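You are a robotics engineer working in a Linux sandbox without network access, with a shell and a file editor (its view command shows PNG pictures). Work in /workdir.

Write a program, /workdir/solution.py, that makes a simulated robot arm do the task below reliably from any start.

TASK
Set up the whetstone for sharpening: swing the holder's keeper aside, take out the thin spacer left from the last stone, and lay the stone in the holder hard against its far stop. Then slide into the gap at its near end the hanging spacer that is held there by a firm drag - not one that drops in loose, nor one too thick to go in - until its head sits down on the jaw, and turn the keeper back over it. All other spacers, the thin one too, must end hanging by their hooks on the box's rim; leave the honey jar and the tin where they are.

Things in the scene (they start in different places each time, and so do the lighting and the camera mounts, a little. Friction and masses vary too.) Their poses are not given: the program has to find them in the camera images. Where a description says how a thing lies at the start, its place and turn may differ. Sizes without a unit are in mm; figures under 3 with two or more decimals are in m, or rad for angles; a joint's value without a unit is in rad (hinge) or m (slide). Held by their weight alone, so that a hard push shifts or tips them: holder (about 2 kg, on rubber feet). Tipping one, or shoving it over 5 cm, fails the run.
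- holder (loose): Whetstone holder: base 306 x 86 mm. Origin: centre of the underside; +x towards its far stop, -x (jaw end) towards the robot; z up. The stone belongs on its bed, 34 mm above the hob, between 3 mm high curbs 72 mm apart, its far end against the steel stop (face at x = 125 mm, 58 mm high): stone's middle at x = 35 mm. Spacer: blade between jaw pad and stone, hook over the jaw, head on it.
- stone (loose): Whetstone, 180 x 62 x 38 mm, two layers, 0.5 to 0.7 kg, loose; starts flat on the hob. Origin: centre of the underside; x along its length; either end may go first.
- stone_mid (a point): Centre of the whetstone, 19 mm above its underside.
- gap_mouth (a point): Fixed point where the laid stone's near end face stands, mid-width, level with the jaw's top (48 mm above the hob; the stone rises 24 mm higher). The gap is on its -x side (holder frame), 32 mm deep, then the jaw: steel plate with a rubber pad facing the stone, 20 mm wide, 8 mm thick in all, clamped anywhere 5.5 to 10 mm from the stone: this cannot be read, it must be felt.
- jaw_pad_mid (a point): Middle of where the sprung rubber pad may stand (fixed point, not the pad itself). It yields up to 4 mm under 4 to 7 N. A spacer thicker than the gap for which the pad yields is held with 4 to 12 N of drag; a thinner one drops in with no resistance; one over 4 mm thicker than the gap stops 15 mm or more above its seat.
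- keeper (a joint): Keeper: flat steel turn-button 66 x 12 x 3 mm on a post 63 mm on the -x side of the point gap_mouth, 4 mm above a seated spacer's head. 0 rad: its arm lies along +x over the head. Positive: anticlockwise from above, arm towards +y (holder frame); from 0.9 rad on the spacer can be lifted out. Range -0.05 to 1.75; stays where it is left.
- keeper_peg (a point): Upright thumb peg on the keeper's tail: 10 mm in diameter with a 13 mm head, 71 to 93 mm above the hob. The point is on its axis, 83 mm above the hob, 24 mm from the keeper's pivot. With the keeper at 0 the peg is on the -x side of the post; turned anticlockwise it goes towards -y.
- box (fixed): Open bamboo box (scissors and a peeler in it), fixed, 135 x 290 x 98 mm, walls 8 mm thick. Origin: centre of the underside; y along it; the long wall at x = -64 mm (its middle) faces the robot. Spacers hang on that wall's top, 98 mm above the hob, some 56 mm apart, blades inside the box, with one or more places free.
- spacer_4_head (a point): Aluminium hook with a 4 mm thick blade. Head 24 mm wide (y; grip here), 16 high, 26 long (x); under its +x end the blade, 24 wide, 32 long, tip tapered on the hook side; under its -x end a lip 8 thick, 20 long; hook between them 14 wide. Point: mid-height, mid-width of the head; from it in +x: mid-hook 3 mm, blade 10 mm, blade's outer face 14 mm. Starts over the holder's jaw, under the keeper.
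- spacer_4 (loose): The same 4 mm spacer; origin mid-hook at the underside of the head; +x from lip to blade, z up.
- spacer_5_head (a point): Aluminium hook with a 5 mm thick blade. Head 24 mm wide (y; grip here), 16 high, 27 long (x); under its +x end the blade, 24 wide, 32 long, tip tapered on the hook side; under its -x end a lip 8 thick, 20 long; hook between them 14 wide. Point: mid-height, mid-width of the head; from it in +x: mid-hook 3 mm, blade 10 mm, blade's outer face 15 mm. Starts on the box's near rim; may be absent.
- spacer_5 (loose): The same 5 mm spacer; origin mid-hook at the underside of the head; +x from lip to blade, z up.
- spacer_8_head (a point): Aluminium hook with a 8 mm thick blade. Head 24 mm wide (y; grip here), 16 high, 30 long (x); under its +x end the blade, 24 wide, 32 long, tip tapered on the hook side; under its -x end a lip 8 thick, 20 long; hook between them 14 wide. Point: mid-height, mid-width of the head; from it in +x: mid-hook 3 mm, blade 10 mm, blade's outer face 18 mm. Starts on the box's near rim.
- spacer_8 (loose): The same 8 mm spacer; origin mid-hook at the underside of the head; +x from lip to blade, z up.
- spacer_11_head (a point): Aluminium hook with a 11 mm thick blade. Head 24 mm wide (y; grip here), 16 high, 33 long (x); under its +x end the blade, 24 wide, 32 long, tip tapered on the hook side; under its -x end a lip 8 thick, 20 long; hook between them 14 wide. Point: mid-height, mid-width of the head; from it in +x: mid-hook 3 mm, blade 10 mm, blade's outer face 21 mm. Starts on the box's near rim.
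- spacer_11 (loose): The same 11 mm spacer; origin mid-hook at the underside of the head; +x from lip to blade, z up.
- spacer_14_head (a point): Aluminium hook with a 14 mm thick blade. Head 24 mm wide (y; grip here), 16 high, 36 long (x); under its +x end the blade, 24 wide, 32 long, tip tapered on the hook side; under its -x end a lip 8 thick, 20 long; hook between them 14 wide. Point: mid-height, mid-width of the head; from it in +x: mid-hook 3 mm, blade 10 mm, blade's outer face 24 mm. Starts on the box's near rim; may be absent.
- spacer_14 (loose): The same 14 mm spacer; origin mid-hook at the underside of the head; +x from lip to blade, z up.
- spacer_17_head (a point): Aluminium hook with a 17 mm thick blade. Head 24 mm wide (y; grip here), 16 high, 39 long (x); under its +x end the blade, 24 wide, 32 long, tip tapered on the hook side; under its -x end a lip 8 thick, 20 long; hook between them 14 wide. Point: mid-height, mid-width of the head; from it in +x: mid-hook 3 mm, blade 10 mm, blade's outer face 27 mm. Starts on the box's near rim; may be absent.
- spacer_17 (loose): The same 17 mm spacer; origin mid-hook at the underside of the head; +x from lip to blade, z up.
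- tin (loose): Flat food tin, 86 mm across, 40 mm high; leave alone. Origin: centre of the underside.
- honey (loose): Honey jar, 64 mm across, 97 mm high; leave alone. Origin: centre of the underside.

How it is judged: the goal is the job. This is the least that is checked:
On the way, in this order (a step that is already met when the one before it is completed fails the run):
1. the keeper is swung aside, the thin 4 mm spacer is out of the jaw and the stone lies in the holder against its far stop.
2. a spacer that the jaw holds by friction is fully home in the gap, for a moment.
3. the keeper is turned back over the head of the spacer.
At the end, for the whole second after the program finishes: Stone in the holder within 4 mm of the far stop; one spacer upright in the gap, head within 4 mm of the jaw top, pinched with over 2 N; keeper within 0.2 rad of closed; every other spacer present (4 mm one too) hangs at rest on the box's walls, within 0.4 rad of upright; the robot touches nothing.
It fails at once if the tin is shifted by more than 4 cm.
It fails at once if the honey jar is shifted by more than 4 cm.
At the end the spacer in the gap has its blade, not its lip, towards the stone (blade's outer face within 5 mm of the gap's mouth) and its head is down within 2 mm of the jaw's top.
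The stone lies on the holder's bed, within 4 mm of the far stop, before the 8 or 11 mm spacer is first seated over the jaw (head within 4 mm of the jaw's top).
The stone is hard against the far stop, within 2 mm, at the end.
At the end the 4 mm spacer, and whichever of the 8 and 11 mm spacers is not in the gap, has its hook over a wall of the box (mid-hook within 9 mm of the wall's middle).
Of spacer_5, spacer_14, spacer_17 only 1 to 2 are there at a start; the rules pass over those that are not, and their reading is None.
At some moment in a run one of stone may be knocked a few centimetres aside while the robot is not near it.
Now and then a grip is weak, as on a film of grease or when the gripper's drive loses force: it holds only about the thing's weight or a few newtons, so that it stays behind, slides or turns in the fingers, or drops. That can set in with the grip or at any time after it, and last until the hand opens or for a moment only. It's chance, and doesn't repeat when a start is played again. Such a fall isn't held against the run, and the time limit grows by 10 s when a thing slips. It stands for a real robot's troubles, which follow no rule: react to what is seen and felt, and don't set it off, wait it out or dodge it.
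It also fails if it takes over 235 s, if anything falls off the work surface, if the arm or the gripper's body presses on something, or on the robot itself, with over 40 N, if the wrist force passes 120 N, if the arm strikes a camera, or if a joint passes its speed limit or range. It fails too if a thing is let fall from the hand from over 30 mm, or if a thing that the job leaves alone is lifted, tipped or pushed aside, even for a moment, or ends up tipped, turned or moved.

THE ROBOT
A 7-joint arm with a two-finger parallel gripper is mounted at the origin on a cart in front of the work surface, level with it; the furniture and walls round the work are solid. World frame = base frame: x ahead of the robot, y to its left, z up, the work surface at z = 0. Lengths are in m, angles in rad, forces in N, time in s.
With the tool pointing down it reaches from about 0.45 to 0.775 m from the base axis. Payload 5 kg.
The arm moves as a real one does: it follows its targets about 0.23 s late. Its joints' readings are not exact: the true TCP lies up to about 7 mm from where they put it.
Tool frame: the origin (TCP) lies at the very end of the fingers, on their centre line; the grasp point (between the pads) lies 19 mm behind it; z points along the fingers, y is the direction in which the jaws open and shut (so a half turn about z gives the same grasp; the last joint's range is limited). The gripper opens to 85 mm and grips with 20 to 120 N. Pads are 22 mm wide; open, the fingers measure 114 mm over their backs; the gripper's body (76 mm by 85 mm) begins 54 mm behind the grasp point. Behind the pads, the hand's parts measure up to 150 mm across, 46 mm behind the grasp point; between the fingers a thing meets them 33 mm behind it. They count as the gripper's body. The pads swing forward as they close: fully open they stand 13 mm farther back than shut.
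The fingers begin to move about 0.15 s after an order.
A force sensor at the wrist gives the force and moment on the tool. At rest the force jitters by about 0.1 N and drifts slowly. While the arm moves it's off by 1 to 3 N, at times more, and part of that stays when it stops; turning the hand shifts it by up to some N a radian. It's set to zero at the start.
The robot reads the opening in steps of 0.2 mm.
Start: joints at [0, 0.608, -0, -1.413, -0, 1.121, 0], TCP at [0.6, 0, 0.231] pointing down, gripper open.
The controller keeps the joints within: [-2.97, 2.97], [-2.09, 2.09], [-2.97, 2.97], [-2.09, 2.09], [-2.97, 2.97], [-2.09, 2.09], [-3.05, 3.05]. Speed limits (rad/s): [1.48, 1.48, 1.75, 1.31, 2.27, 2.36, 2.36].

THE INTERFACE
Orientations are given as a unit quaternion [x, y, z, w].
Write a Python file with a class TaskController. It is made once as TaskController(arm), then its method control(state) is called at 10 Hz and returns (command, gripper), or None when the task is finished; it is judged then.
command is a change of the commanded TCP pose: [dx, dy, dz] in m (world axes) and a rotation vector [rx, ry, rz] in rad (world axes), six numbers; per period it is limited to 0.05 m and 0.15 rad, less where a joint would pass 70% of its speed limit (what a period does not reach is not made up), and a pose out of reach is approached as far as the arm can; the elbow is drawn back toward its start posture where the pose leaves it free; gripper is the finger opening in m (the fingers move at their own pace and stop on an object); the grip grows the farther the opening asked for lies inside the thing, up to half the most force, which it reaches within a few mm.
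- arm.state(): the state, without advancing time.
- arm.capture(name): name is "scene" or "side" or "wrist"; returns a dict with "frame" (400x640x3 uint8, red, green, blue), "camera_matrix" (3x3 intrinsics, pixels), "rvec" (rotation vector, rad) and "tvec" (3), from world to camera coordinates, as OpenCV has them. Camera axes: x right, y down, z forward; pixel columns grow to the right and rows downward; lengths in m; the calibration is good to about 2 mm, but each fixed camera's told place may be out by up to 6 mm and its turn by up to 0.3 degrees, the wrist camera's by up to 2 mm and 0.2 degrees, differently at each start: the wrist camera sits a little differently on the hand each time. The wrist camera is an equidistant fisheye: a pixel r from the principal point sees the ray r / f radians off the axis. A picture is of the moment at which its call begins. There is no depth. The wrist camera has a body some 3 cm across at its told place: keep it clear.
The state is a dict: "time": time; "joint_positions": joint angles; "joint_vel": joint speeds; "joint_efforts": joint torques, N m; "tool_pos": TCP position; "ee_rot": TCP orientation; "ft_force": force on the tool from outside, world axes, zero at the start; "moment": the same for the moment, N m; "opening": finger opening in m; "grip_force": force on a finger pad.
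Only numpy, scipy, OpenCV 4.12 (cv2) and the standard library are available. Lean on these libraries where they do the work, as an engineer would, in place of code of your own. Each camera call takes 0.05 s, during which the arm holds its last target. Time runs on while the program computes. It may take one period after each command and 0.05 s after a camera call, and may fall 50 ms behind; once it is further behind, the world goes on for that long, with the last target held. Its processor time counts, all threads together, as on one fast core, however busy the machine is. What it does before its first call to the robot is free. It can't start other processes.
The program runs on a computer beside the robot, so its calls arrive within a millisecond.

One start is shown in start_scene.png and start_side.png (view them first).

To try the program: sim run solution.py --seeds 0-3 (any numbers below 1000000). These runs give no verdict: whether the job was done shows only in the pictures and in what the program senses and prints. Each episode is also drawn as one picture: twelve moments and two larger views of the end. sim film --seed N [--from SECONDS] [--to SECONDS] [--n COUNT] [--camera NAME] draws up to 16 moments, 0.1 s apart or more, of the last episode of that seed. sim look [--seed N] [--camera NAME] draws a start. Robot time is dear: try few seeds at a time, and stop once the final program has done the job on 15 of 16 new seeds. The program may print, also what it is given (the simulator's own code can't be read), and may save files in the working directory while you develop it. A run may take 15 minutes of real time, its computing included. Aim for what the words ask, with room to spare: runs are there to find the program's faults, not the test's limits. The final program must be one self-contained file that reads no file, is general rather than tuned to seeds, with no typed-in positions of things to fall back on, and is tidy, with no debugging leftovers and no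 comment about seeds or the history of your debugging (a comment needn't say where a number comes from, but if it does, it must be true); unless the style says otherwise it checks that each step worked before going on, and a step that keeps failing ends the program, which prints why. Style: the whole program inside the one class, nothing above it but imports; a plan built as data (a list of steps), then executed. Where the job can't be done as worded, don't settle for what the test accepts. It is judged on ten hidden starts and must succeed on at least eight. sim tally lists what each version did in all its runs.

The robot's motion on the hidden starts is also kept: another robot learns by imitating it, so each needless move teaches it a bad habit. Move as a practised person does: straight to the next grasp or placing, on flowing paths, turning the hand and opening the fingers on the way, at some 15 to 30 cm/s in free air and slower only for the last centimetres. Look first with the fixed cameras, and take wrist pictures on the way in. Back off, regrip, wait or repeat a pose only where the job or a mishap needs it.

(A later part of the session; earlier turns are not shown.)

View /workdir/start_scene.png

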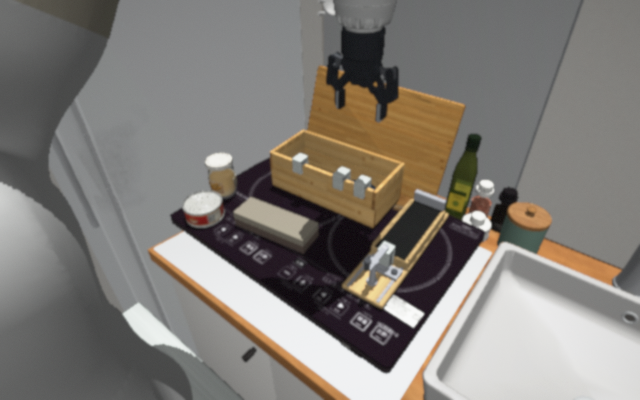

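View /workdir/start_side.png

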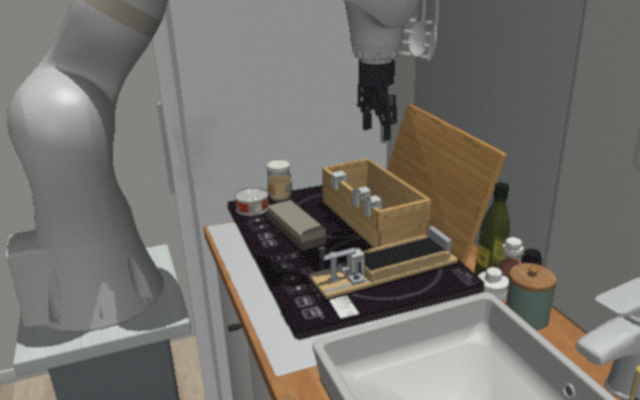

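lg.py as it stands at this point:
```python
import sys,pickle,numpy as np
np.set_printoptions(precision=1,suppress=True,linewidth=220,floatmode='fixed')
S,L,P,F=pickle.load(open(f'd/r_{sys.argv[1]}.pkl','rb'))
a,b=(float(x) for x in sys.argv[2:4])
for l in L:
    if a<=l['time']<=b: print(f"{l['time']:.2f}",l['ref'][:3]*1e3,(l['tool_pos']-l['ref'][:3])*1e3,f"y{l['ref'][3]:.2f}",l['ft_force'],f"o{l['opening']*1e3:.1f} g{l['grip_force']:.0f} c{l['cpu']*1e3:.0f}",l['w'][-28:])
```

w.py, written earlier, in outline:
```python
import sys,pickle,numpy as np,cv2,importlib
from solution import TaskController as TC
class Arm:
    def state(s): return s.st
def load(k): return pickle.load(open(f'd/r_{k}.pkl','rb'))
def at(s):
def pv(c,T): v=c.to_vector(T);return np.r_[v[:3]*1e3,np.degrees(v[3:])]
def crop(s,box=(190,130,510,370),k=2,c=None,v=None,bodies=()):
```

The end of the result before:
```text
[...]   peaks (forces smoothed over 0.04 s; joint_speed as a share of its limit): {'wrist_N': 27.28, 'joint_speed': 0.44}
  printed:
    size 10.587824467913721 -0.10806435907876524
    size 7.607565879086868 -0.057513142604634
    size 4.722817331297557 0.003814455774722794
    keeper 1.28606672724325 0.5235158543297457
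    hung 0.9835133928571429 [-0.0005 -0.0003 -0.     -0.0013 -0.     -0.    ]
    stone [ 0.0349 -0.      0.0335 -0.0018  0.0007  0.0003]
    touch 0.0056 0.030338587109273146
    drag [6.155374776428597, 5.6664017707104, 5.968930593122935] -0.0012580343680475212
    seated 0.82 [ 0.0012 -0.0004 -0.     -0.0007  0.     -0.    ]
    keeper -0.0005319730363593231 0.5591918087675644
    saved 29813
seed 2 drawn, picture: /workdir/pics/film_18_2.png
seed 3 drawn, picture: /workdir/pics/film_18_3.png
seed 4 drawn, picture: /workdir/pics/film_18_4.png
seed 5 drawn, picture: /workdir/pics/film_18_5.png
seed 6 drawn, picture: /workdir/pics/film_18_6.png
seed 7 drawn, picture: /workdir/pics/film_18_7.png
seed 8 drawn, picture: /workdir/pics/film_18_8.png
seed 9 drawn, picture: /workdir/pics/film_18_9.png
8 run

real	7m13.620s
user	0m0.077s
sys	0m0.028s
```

View /workdir/pics/film_18_4.png

View /workdir/pics/film_18_7.png

```bash
cd /workdir; python3 lg.py 31541 31 37; python3 lg.py 31541 15.5 19;  python3 - <<'E'
from w import *
for k in (31419,31541,30374,31670):
    S,L,P,F=load(k);c,_=at(S[-1])
    print(k)
    for t,a in P:
        if a[0]=='held': print(round(t,1),a[1],(a[2]*[1,1,1,.0573,.0573,.0573]))
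    for i,p,T0,r in F:
        if p==(-90,90) and k==31419: print(round(S[i]['state']['time'],2),S[i]['name'],pv(c,r[0]),round(r[1],2))
E
```

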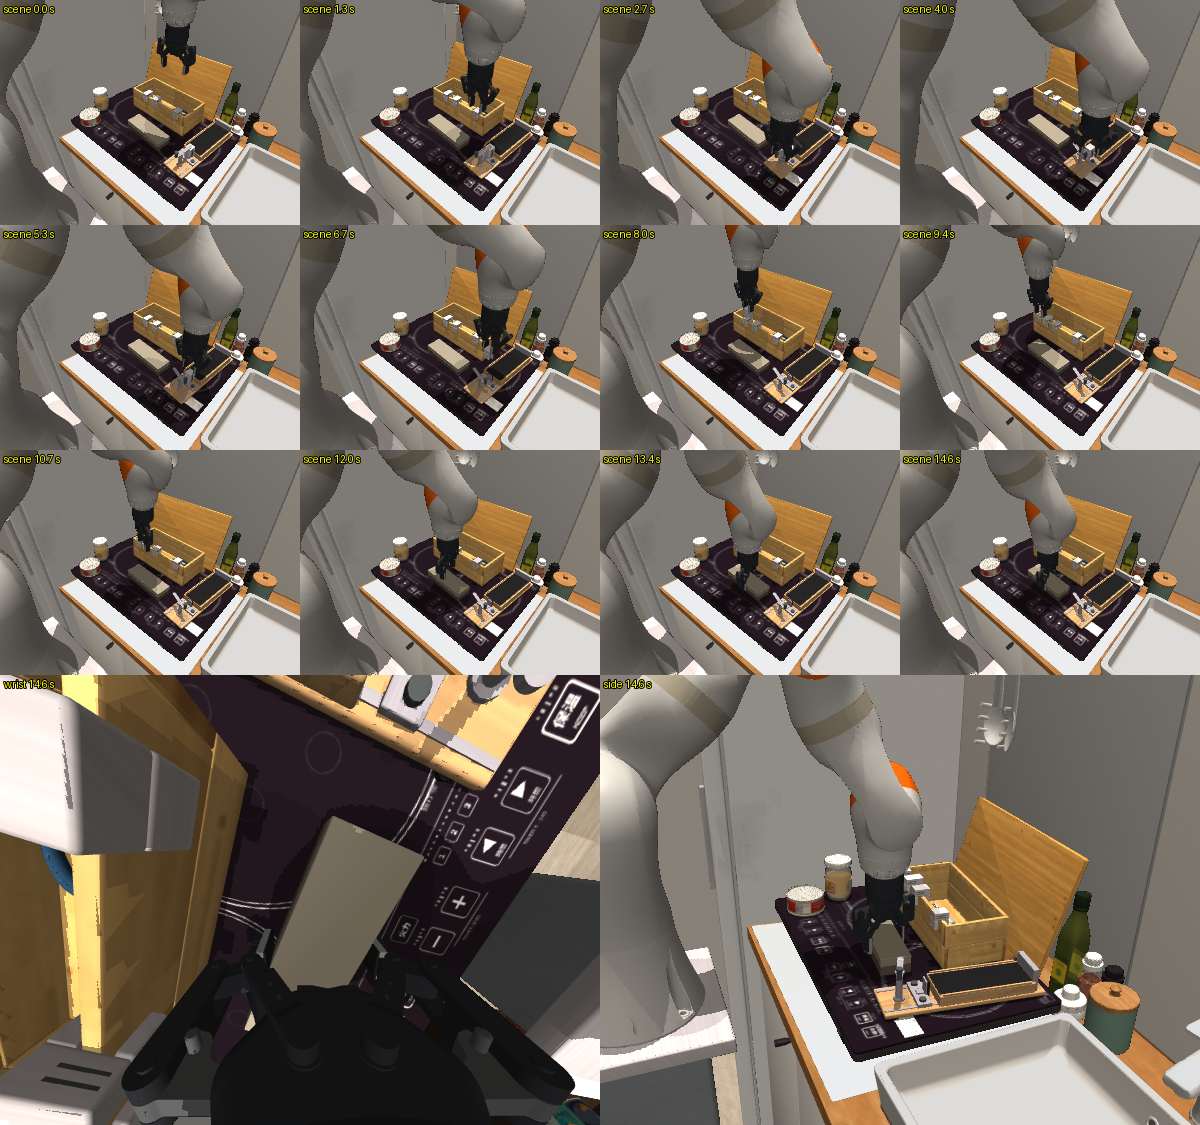

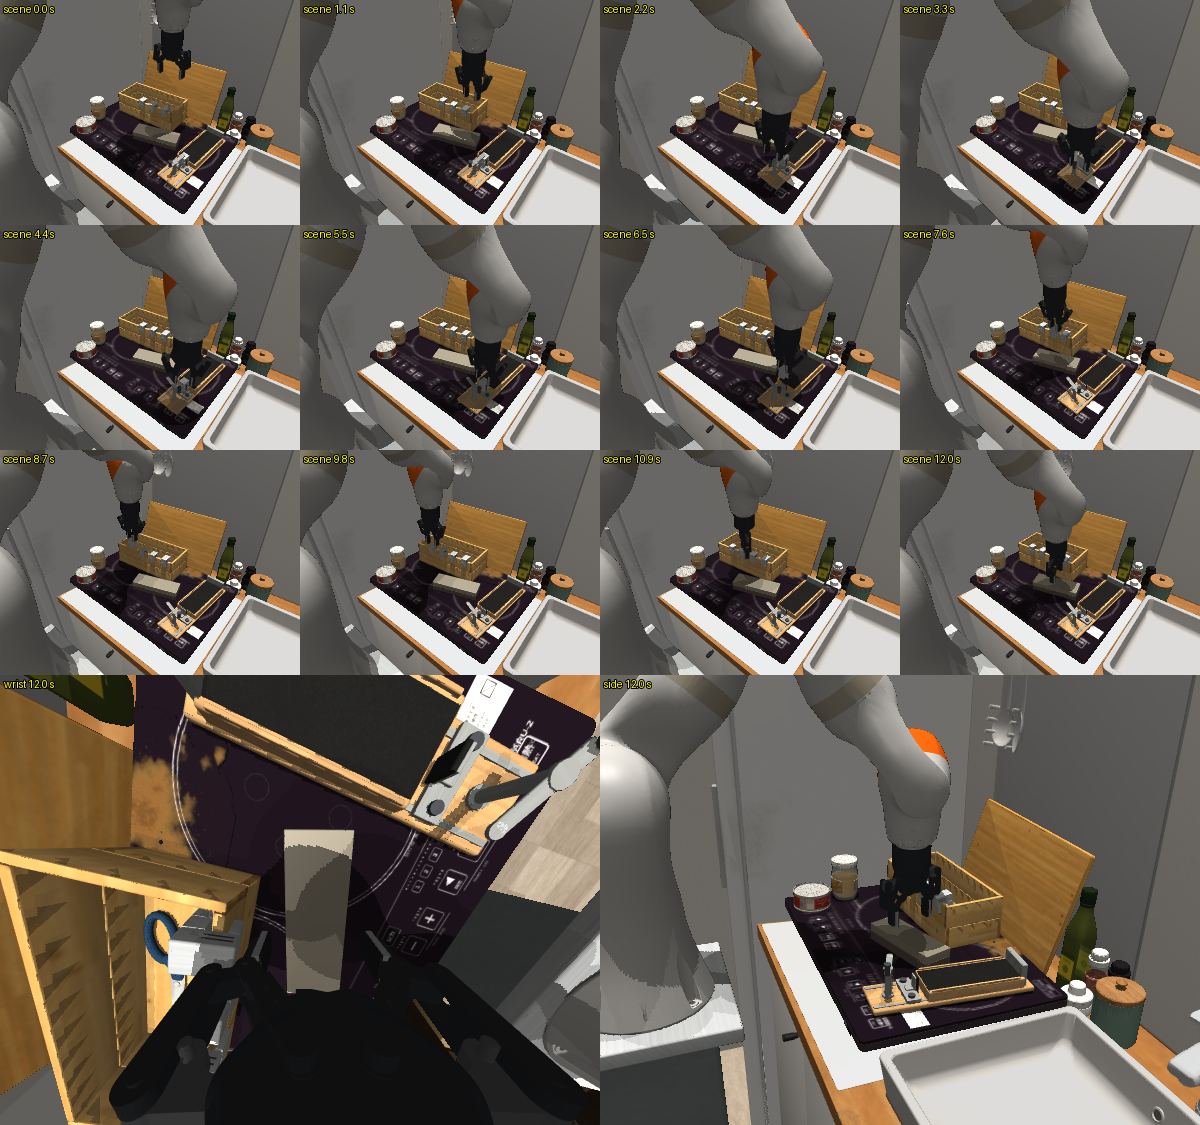

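```text
31.08 [492.5 -15.0 162.0] [32.0 71.9 -0.1] y-0.02 [ 0.8  0.2 -0.7] o21.9 g62 c0 spacer/try_in_gap/reach/move
31.18 [482.7 -37.8 161.8] [33.2 74.0  0.4] y-0.01 [-0.2  0.9 -0.5] o21.9 g62 c86 spacer/try_in_gap/reach/move
31.33 [472.8 -60.8 161.8] [30.6 67.9  0.4] y-0.00 [ 1.1  0.3 -1.4] o21.9 g62 c0 spacer/try_in_gap/reach/move
31.43 [463.0 -83.8 161.7] [32.2 71.7  0.3] y0.00 [ 1.0  0.7 -0.9] o21.9 g62 c0 spacer/try_in_gap/reach/move
31.53 [ 453.0 -106.4  161.6] [33.5 73.6  0.4] y0.01 [ 0.3  1.2 -1.0] o21.9 g62 c43 spacer/try_in_gap/reach/move
31.68 [ 445.8 -123.1  156.0] [28.1 61.3  5.8] y0.02 [ 0.4  0.8 -1.0] o21.9 g62 c0 spacer/try_in_gap/reach/move
31.78 [ 442.5 -130.6  142.3] [23.2 50.2 19.1] y0.02 [-0.2  0.1 -1.2] o21.9 g62 c0 spacer/try_in_gap/reach/move
31.88 [ 439.2 -137.5  128.9] [18.6 38.7 30.4] y0.02 [-0.3 -0.4 -1.0] o21.9 g62 c40 spacer/try_in_gap/reach/move
32.03 [ 438.2 -139.9  118.4] [10.2 20.6 33.6] y0.02 [-0.2 -1.3  0.0] o21.9 g62 c0 spacer/try_in_gap/reach/move
32.13 [ 438.2 -139.9  109.5] [ 6.1 11.7 34.2] y0.02 [-0.2 -0.9  0.0] o21.9 g62 c0 spacer/try_in_gap/reach/move
32.23 [ 438.2 -139.8  100.7] [ 3.3  5.7 32.5] y0.02 [-0.2 -0.5 -1.2] o21.9 g62 c33 spacer/try_in_gap/reach/move
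32.38 [ 438.2 -139.8   97.7] [ 0.9  1.1 21.6] y0.02 [-0.6 -0.6 -1.1] o21.9 g62 c1 fit_spacer/try_in_gap/nudge
32.48 [ 438.9 -139.7   94.7] [-0.4  0.1 16.8] y0.02 [-0.1 -0.6 -1.3] o21.9 g62 c0 fit_spacer/try_in_gap/nudge
32.58 [ 439.6 -139.7   91.7] [-1.2 -0.1 13.2] y0.02 [ 0.2 -0.5 -1.5] o21.9 g62 c0 fit_spacer/try_in_gap/nudge
32.68 [ 440.3 -139.7   88.7] [-1.8 -0.1 11.2] y0.02 [ 0.5 -0.1 -0.7] o21.9 g62 c0 fit_spacer/try_in_gap/nudge
32.78 [ 441.0 -139.7   85.7] [-2.2 -0.1 10.4] y0.02 [-0.1  0.1 -0.6] o21.9 g62 c0 fit_spacer/try_in_gap/nudge
32.88 [ 441.7 -139.7   82.7] [-2.3 -0.1 10.2] y0.02 [-0.1 -0.1 -1.1] o21.9 g62 c0 fit_spacer/try_in_gap/nudge
32.98 [ 442.4 -139.7   82.2] [-2.3 -0.0  7.6] y0.02 [-0.1 -0.3 -1.0] o21.9 g62 c0 fit_spacer/try_in_gap/nudge
33.08 [ 443.1 -139.7   81.7] [-2.3 -0.0  5.3] y0.02 [ 0.4  0.1 -0.1] o21.9 g62 c0 fit_spacer/try_in_gap/nudge
33.18 [ 443.8 -139.7   81.2] [-2.3 -0.0  3.4] y0.02 [ 0.1 -0.0 -0.9] o21.9 g62 c0 fit_spacer/try_in_gap/nudge
33.28 [ 442.1 -139.7   78.2] [-0.0  0.0  4.9] y0.02 [ 0.0 -0.0 -1.0] o21.9 g62 c0 fit_spacer/try_in_gap/nudge
33.38 [ 442.0 -139.7   75.2] [0.4 0.0 6.8] y0.02 [-2.8 -0.2  1.2] o21.9 g62 c0 fit_spacer/try_in_gap/nudge
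33.48 [ 441.9 -139.7   72.2] [0.4 0.0 8.4] y0.02 [-3.9 -0.2  4.4] o21.9 g63 c0 fit_spacer/try_in_gap/nudge
33.58 [ 441.7 -139.7   69.2] [ 0.4 -0.0  9.5] y0.02 [-5.1 -0.0  9.8] o21.9 g63 c0 fit_spacer/try_in_gap/nudge
33.68 [ 441.6 -139.7   66.2] [ 0.4 -0.0 10.0] y0.02 [-4.7  0.5 10.4] o21.9 g63 c0 fit_spacer/try_in_gap/nudge
33.78 [ 441.4 -139.7   63.2] [ 0.4 -0.0 10.1] y0.02 [-4.3  0.3 11.7] o21.9 g64 c0 fit_spacer/try_in_gap/nudge
33.88 [ 441.3 -139.7   60.2] [ 0.5 -0.1 10.2] y0.02 [-4.0  0.3 11.8] o21.9 g64 c1 fit_spacer/try_in_gap/nudge
33.98 [ 441.2 -139.7   57.2] [ 0.5 -0.1 10.2] y0.02 [-2.4  0.0  8.1] o21.9 g63 c0 fit_spacer/try_in_gap/nudge
34.08 [ 441.2 -139.7   55.1] [ 0.4 -0.1  9.4] y0.02 [-1.1 -0.1  7.6] o21.9 g63 c0 fit_spacer/try_in_gap/nudge
34.18 [ 441.2 -139.7   53.6] [ 0.4 -0.1  7.9] y0.02 [-0.2 -0.1  7.1] o21.9 g63 c0 fit_spacer/try_in_gap/nudge
34.28 [ 441.2 -139.7   52.8] [ 0.4 -0.1  6.0] y0.02 [0.4 0.1 6.3] o21.9 g63 c0 fit_spacer/try_in_gap/nudge
34.38 [ 441.2 -139.7   52.2] [ 0.3 -0.1  4.3] y0.02 [0.7 0.1 6.0] o21.9 g63 c1 fit_spacer/try_in_gap/nudge
34.48 [ 441.2 -139.7   55.0] [ 0.4 -0.1  0.2] y0.02 [-9.3  2.9 54.9] o21.9 g68 c1 cer/try_in_gap/release/pause
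34.58 [ 441.2 -139.7   55.0] [ 0.4 -0.2 -0.2] y0.02 [-14.2   3.5  71.9] o21.9 g71 c0 cer/try_in_gap/release/pause
34.68 [ 441.2 -139.7   65.0] [  0.3  -0.1 -10.5] y0.02 [ 0.2  0.0 -0.3] o27.7 g0 c0 acer/try_in_gap/release/move
34.78 [ 441.2 -139.7   75.0] [ -0.0   0.0 -20.0] y0.02 [-0.0  0.0 -0.7] o37.9 g0 c0 acer/try_in_gap/release/move
34.88 [ 441.2 -139.7   90.0] [  0.0   0.0 -32.0] y0.02 [ 0.2  0.2 -0.4] o38.0 g0 c21 turn_keeper/reach/move
35.03 [ 433.2 -142.4   92.9] [  8.0   2.7 -26.8] y0.11 [ 0.0  0.5 -1.3] o38.0 g0 c23 turn_keeper/reach/move
35.18 [ 425.3 -145.0   95.8] [ 15.7   5.1 -18.3] y0.21 [ 0.1  0.0 -0.2] o38.0 g0 c0 turn_keeper/reach/move
35.28 [ 417.3 -147.6   98.7] [ 21.3   7.1 -14.0] y0.30 [ 0.1  0.5 -0.3] o38.0 g0 c1 turn_keeper/reach/move
35.38 [ 409.5 -150.2  101.6] [ 24.7   8.1 -11.0] y0.39 [0.8 0.6 0.5] o38.0 g0 c22 turn_keeper/reach/move
35.53 [ 401.6 -152.8  104.5] [23.5  7.7 -8.9] y0.49 [-0.3  0.8  0.2] o38.0 g0 c0 turn_keeper/reach/move
35.63 [ 393.7 -155.4  107.4] [24.9  8.2 -9.2] y0.58 [0.2 0.0 0.0] o38.0 g0 c0 turn_keeper/reach/move
35.73 [ 388.4 -157.1  107.0] [23.1  7.6 -6.1] y0.65 [ 0.5 -0.5 -0.2] o38.0 g0 c24 turn_keeper/reach/move
35.88 [ 388.4 -157.1   98.5] [13.3  4.4  5.8] y0.65 [0.1 0.2 0.5] o38.0 g0 c0 turn_keeper/reach/move
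35.98 [ 388.4 -157.1   90.1] [ 7.8  2.5 15.3] y0.65 [-0.2  0.0  1.0] o38.0 g0 c0 turn_keeper/reach/move
36.08 [ 388.5 -157.1   81.5] [ 3.5  1.0 22.4] y0.65 [-0.3  0.7  1.0] o38.0 g0 c38 turn_keeper/reach/move
36.23 [ 388.5 -157.1   81.5] [ 0.5 -0.0 16.2] y0.65 [-0.3  0.1  0.5] o38.0 g0 c0 turn_keeper/pause
36.33 [ 386.2 -154.1   81.5] [ 2.4 -3.1 10.3] y0.65 [-0.2  0.3 -0.1] o38.0 g0 c0 turn_keeper/move
36.43 [ 383.6 -151.3   81.5] [ 4.8 -5.7  5.1] y0.61 [-0.4 -0.2 -0.4] o38.0 g0 c0 turn_keeper/move
36.53 [ 380.7 -148.7   81.5] [ 6.9 -7.4  1.9] y0.52 [ 0.2 -0.2 -0.6] o38.0 g0 c0 turn_keeper/move
36.63 [ 378.4 -145.7   81.5] [ 7.9 -8.8  0.7] y0.43 [-0.3 -0.2  0.2] o38.0 g0 c0 turn_keeper/move
36.73 [ 376.6 -142.3   81.5] [  7.7 -10.2   0.3] y0.34 [ 0.8 -7.6  3.2] o38.0 g3 c0 turn_keeper/move
36.83 [ 375.6 -138.6   81.5] [  6.4 -11.5   0.1] y0.26 [ -1.6 -10.2   2.7] o38.0 g4 c0 turn_keeper/move
36.93 [ 375.1 -134.8   81.5] [  4.4 -12.3   0.0] y0.18 [-0.6 -8.0  1.0] o38.0 g3 c0 turn_keeper/move
15.53 [ 550.3 -138.0   40.5] [-0.2  0.1  1.7] y0.02 [ 0.2 -0.2 -6.4] o61.1 g66 c0 lay_stone/pause
15.63 [ 551.0 -138.0   40.5] [-0.9  0.1  0.5] y0.02 [ 0.1  0.0 -5.7] o61.1 g66 c0 lay_stone/feel/nudge
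15.73 [ 551.7 -138.0   40.5] [-1.6  0.0  0.1] y0.02 [ 0.1 -0.1 -5.8] o61.1 g66 c0 lay_stone/feel/nudge
15.83 [ 552.4 -138.0   40.5] [-2.1  0.0 -0.1] y0.02 [ 0.1 -0.1 -5.7] o61.1 g66 c0 lay_stone/feel/nudge
15.93 [ 553.1 -138.0   40.5] [-2.4  0.0 -0.1] y0.02 [-0.1 -0.1 -5.6] o61.1 g66 c0 lay_stone/feel/nudge
16.03 [ 553.8 -137.9   40.5] [-2.5  0.0 -0.2] y0.02 [-0.2 -0.2 -5.8] o61.1 g66 c0 lay_stone/feel/nudge
16.13 [ 554.5 -137.9   40.5] [-2.5 -0.0 -0.2] y0.02 [-0.1 -0.1 -5.8] o61.1 g66 c0 lay_stone/feel/nudge
16.23 [ 555.2 -137.9   40.5] [-2.5 -0.0 -0.2] y0.02 [ 0.1 -0.2 -5.5] o61.1 g66 c0 lay_stone/feel/nudge
16.33 [ 555.9 -137.9   40.5] [-2.5  0.0 -0.2] y0.02 [-0.0 -0.1 -5.8] o61.1 g66 c0 lay_stone/feel/nudge
16.43 [ 553.8 -137.9   40.5] [-0.0  0.0 -0.2] y0.02 [-5.8 -0.5 -3.7] o61.1 g66 c0 lay_stone/feel/pause
16.53 [ 553.8 -137.9   39.8] [0.0 0.0 0.4] y0.02 [-8.2 -0.9 -2.8] o61.1 g67 c0 lay_stone/feel/nudge
16.63 [ 553.8 -137.9   39.1] [ 0.0 -0.0  1.1] y0.02 [-4.8 -0.7 -3.8] o61.1 g67 c0 lay_stone/feel/nudge
16.73 [ 553.8 -137.9   38.4] [-0.0  0.0  1.6] y0.02 [-2.5 -0.4 -4.4] o61.1 g67 c0 lay_stone/feel/nudge
16.83 [ 553.8 -137.9   37.7] [-0.0  0.0  2.0] y0.02 [-0.6  0.0 -5.5] o61.1 g66 c0 lay_stone/feel/nudge
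16.93 [ 553.8 -137.9   37.0] [-0.1  0.0  2.1] y0.02 [-0.1  0.2 -5.7] o61.1 g66 c0 lay_stone/feel/nudge
17.03 [ 553.8 -137.9   36.3] [-0.1  0.0  2.1] y0.02 [-0.1  0.1 -5.6] o61.1 g66 c0 lay_stone/feel/nudge
17.13 [ 553.8 -137.9   35.6] [-0.2  0.0  2.2] y0.02 [-0.8  0.1 -0.4] o61.1 g67 c1 lay_stone/feel/nudge
17.23 [ 553.8 -137.9   37.3] [-0.1 -0.1  0.0] y0.02 [-3.6 -1.4  9.1] o61.1 g68 c0 lay_stone/feel/pause
17.33 [ 553.8 -137.9   37.3] [-0.1 -0.2 -0.3] y0.02 [-5.9 -1.0 16.0] o61.1 g70 c0 lay_stone/release/pause
17.43 [ 553.8 -137.9   37.3] [-0.1 -0.2 -0.2] y0.02 [-4.4 -1.4  9.1] o61.1 g69 c0 lay_stone/release/pause
17.53 [ 553.8 -137.9   47.3] [ -0.0  -0.1 -10.2] y0.02 [-0.1  0.1 -0.3] o67.0 g0 c0 lay_stone/release/move
17.63 [ 553.8 -137.9   57.3] [ -0.0   0.0 -19.6] y0.02 [ 0.1 -0.1 -0.5] o75.9 g0 c0 lay_stone/release/move
17.73 [ 553.8 -137.9   72.7] [ -0.1   0.0 -32.1] y0.02 [ 0.3  0.1 -0.8] o75.9 g0 c25 pacer/pick_spacer/reach/move
17.88 [ 553.8 -136.0   88.2] [ -0.0  -1.9 -39.7] y0.02 [-0.3  0.0 -1.4] o75.9 g0 c28 pacer/pick_spacer/reach/move
18.03 [ 553.9 -126.3  104.7] [  0.0 -11.6 -44.0] y0.02 [-0.0 -0.5 -0.4] o75.9 g0 c0 pacer/pick_spacer/reach/move
18.13 [ 553.9 -116.5  121.2] [ -0.0 -20.4 -49.8] y0.01 [ 0.0 -1.1 -0.4] o75.9 g0 c0 pacer/pick_spacer/reach/move
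18.23 [ 554.0 -104.4  135.0] [  0.1 -29.4 -50.1] y0.01 [ 0.5 -0.8 -0.5] o75.9 g0 c30 pacer/pick_spacer/reach/move
18.38 [554.2 -80.4 135.0] [  0.1 -45.1 -30.2] y0.01 [-0.3 -0.7 -0.0] o63.1 g0 c0 pacer/pick_spacer/reach/move
18.48 [554.4 -56.4 135.0] [  0.1 -60.3 -18.0] y0.00 [ 0.1 -0.5  0.7] o48.4 g0 c0 pacer/pick_spacer/reach/move
18.58 [554.7 -32.3 135.1] [  0.1 -71.1  -8.6] y-0.00 [ 0.2 -1.0  0.3] o38.0 g0 c65 pacer/pick_spacer/reach/move
18.73 [554.9  -8.3 135.1] [  0.1 -71.0  -1.3] y-0.01 [ 0.3 -0.7 -0.1] o38.0 g0 c0 pacer/pick_spacer/reach/move
18.83 [555.1  15.8 135.1] [  0.2 -75.9  -0.2] y-0.01 [-0.1 -1.1  0.3] o38.0 g0 c0 pacer/pick_spacer/reach/move
18.93 [555.4  39.4 135.2] [  0.3 -78.1  -0.0] y-0.02 [ 0.1 -0.5  0.3] o38.0 g0 c88 pacer/pick_spacer/reach/move
31419
6.2 0.56 [-0.2  0.7  0.   0.1  1.3  0. ]
6.5 0.4 [-0.2  0.7  0.   0.1  1.   0. ]
6.9 0.82 [-0.3  0.7 -0.5  0.1  1.   0. ]
7.2 0.56 [-0.3  0.6 -0.5  0.1  0.8  0. ]
7.6 0.42 [ 0.   0.6 -0.4  0.1  0.   0. ]
7.9 0.69 [-0.3  0.5 -0.4  0.1  1.   0. ]
8.3 0.88 [-0.3  0.6 -0.2  0.1  1.1  0. ]
8.6 0.99 [-0.4  0.6 -0.6  0.1  1.   0. ]
0.1 wrist [478.3  16.2   0.   83.1   0.   -0. ] 0.56
0.1 wrist [478.1  16.3   0.   83.3   0.   -0. ] 0.64
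9.47 side [477.5  15.2   0.   83.6  -0.   -0. ] 0.64
9.47 side [477.7  15.4   0.   83.5  -0.   -0. ] 0.67
9.52 wrist [480.7  18.9  -0.1  83.8  -0.    0. ] 0.4
9.87 wrist [480.6  19.2  -0.1  83.8   0.    0. ] 0.5
10.22 wrist [480.4  19.1  -0.3 -96.3   0.    0. ] 0.56
10.57 wrist [480.   18.7  -0.8 -96.3   0.    0. ] 0.62
10.92 wrist [479.6  18.4  -1.5 -96.3   0.    0. ] 0.62
11.27 wrist [479.1  18.6  -2.4 -96.3  -0.    0. ] 0.69
11.62 wrist [479.   18.6  -2.8 -96.2   0.    0. ] 0.69
11.97 wrist [479.1  18.7  -3.2 -96.3   0.    0. ] 0.67
12.32 wrist [479.   18.8  -3.5 -96.2   0.    0. ] 0.66
12.92 side [481.9  -0.3   0.   75.9   0.    0. ] 0.22
12.92 side [482.2  -0.1   0.   76.    0.    0. ] 0.22
13.02 side [481.7  -0.7   0.   75.6   0.    0. ] 0.19
13.02 side [482.   -0.5   0.   75.6   0.    0. ] 0.21
13.12 side [481.7  -0.1   0.   75.6   0.    0. ] 0.23
13.12 side [481.8   0.3   0.   75.7   0.    0. ] 0.25
31541
6.1 0.07 [ 0.2  0.  -2.   0.   0.4  0. ]
6.4 0.17 [-0.1  0.6 -0.   0.  -0.1 -0. ]
6.8 0.33 [ 0.1  0.6 -2.2  0.1  0.3  0. ]
7.1 0.83 [ 0.2  0.7 -1.9  0.1  0.6  0. ]
7.5 0.85 [ 0.3  0.7 -1.9  0.1 -0.5 -0. ]
7.8 0.87 [ 0.2  0.6 -1.9  0.1  0.7  0. ]
12.6 0.85 [-0.2  0.2 -0.3  0.1  0.2  0. ]
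13.0 0.87 [-0.1  0.4 -0.6 -0.  -0.   0. ]
13.3 0.84 [-0.1  0.3 -0.5  0.  -0.  -0. ]
13.7 0.9 [-0.2  0.3 -0.6  0.1 -0.  -0. ]
14.0 0.94 [-0.2  0.4 -0.7 -0.  -0.1  0. ]
14.4 0.95 [-0.2  0.4 -0.7  0.  -0.1 -0. ]
14.7 0.94 [-0.2  0.4 -0.7 -0.  -0.1  0. ]
15.1 0.9 [-0.2  0.3 -0.4  0.1  0.   0. ]
21.2 0.87 [-0.   0.5 -0.5  0.2  0.2  0. ]
21.5 0.87 [ 0.   0.5 -0.5  0.2  0.1  0. ]
21.9 0.55 [ 0.1  0.4 -0.7  0.  -0.3 -0. ]
22.2 0.87 [ 0.1  0.5 -0.5  0.2 -0.1 -0. ]
22.6 0.87 [ 0.2  0.6 -0.1  0.1 -0.1 -0. ]
22.9 0.87 [ 0.1  0.6 -0.4  0.1 -0.  -0. ]
23.3 0.61 [ 0.   0.6 -0.7  0.1  0.9  0. ]
23.6 0.4 [-0.1  0.5 -0.6  0.1  1.   0. ]
26.3 0.14 [ 0.1  0.4 -0.6  0.   0.2  0. ]
26.6 0.37 [-0.2  0.5 -0.9  0.1 -0.6 -0. ]
27.0 0.64 [ 0.1  0.6 -0.5  0.  -0.2 -0. ]
27.3 0.87 [ 0.2  0.6 -0.4  0.1 -0.1 -0. ]
27.7 0.87 [ 0.1  0.6 -0.5  0.1  0.1  0. ]
28.0 0.87 [ 0.   0.5 -0.6  0.1 -0.  -0. ]
30.5 0.86 [-0.   0.5 -1.   0.1  0.4  0. ]
30.8 0.84 [ 0.   0.5 -0.7  0.   0.5  0. ]
31.2 0.82 [ 0.2  0.5 -3.4  0.1  2.7  0. ]
31.5 0.8 [ 0.1  0.6 -3.1  0.   2.3  0. ]
31.9 0.53 [ 0.1  0.6 -3.7  0.1  2.1  0. ]
32.2 0.34 [ 0.2  0.5 -3.8  0.1  0.9  0. ]
30374
6.0 0.82 [-0.1  0.5 -0.4  0.1  1.5  0. ]
6.4 0.75 [-0.2  0.3 -0.3 -0.   1.4 -0. ]
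6.7 0.8 [-0.3 -0.  -0.6 -0.   1.3 -0. ]
7.1 0.99 [-0.2  0.1 -0.5  0.1  1.   0. ]
7.4 0.77 [-0.   0.2 -0.3  0.1  1.   0. ]
7.8 0.84 [-0.1  0.2 -0.6 -0.   0.3 -0. ]
8.1 1.0 [-0.2  0.1 -0.4 -0.   1.3 -0. ]
12.4 0.98 [-0.  -0.3 -0.2 -0.   0.2 -0. ]
12.8 0.98 [-0.  -0.2 -0.3 -0.1  0.3 -0. ]
13.1 1.0 [-0.1 -0.2 -0.1 -0.   0.4 -0. ]
13.5 0.92 [-0.  -0.2 -0.3  0.1  0.1  0. ]
13.8 1.0 [-0.1 -0.2 -0.4 -0.   0.2 -0. ]
14.2 1.0 [-0.1 -0.2 -0.6 -0.   0.2 -0. ]
14.5 1.0 [-0.1 -0.2 -0.3 -0.1  0.2 -0. ]
20.8 0.99 [-0.2 -0.1 -0.5  0.   0.6  0. ]
21.2 1.0 [-0.2 -0.1 -0.4 -0.1  0.8 -0. ]
21.5 1.0 [-0.1 -0.1 -0.2  0.1  0.4  0. ]
21.9 1.0 [-0.1 -0.1 -0.3  0.1  0.4  0. ]
22.2 1.0 [-0.1 -0.1 -0.4  0.1  0.4  0. ]
22.6 0.95 [-0.1 -0.  -0.3  0.1  0.4  0. ]
22.9 0.82 [-0.1  0.  -0.4 -0.   0.6 -0. ]
23.3 0.81 [-0.2 -0.  -0.4  0.1  0.7  0. ]
25.7 0.82 [ 0.  -0.1 -0.2 -0.   0.5 -0. ]
26.1 0.59 [ 0.1  0.6 -1.   0.  -0.8 -0. ]
26.4 0.92 [-0.2 -0.  -0.4  0.   0.6  0. ]
26.8 1.0 [-0.  -0.  -0.2  0.1  0.5  0. ]
27.1 1.0 [-0.1  0.  -0.3  0.1  0.4  0. ]
27.5 1.0 [-0.1  0.  -0.2  0.1  0.4  0. ]
27.8 0.9 [-0.  -0.  -0.2 -0.   0.5 -0. ]
28.2 0.99 [-0.2  0.  -0.3 -0.1  1.  -0. ]
28.5 1.0 [-0.1 -0.1 -0.4  0.1  0.6  0. ]
31.1 0.98 [-0.1  0.  -0.6  0.1  0.3  0. ]
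31.4 0.97 [-0.3  0.  -0.7  0.1  0.8  0. ]
31.8 1.0 [ 0.   0.  -0.4  0.1  0.4  0. ]
32.1 1.0 [ 0.   0.  -0.4  0.1  0.4  0. ]
32.5 1.0 [ 0.   0.  -0.4  0.   0.4  0. ]
32.8 0.9 [-0.2  0.  -0.7  0.1  0.8  0. ]
33.2 0.83 [-0.2  0.  -0.6  0.1  0.7  0. ]
31670
6.2 0.71 [-0.   0.  -0.7  0.  -0.8 -0. ]
6.5 0.71 [-0.3  0.1  0.1 -0.1  0.8 -0. ]
6.9 0.78 [-0.4 -0.1 -0.5  0.   0.8  0. ]
7.2 0.83 [-0.   0.4  0.2  0.1  0.7  0. ]
7.6 0.94 [0.  0.6 0.4 0.  0.6 0. ]
7.9 0.93 [-0.1  0.4  0.8  0.   1.1  0. ]
8.3 0.91 [-0.3  0.3 -0.  -0.   0.6 -0. ]
12.9 0.89 [-0.   0.2  0.1 -0.  -0.   0. ]
13.3 0.86 [-0.1  0.1  0.1  0.   0.1  0. ]
13.6 0.94 [-0.   0.3  0.1 -0.1  0.1 -0. ]
14.0 0.95 [-0.1  0.2 -0.  -0.   0.  -0. ]
14.3 0.94 [-0.1  0.1  0.   0.1  0.1  0. ]
14.7 1.0 [-0.1  0.2  0.2 -0.   0.  -0. ]
20.4 1.0 [-0.2  0.3 -0.4  0.1  0.3  0. ]
20.7 0.97 [-0.3  0.2 -0.7 -0.1  0.4 -0. ]
21.1 0.96 [-0.1  0.4 -0.3  0.2  0.4  0. ]
21.4 0.91 [ 0.   0.3 -0.1  0.2  0.2  0. ]
21.8 0.86 [-0.1  0.3 -0.4  0.1  0.3  0. ]
22.1 0.77 [0.  0.4 0.2 0.1 0.5 0. ]
22.5 0.88 [-0.4  0.1 -0.9  0.1  0.5  0. ]
```

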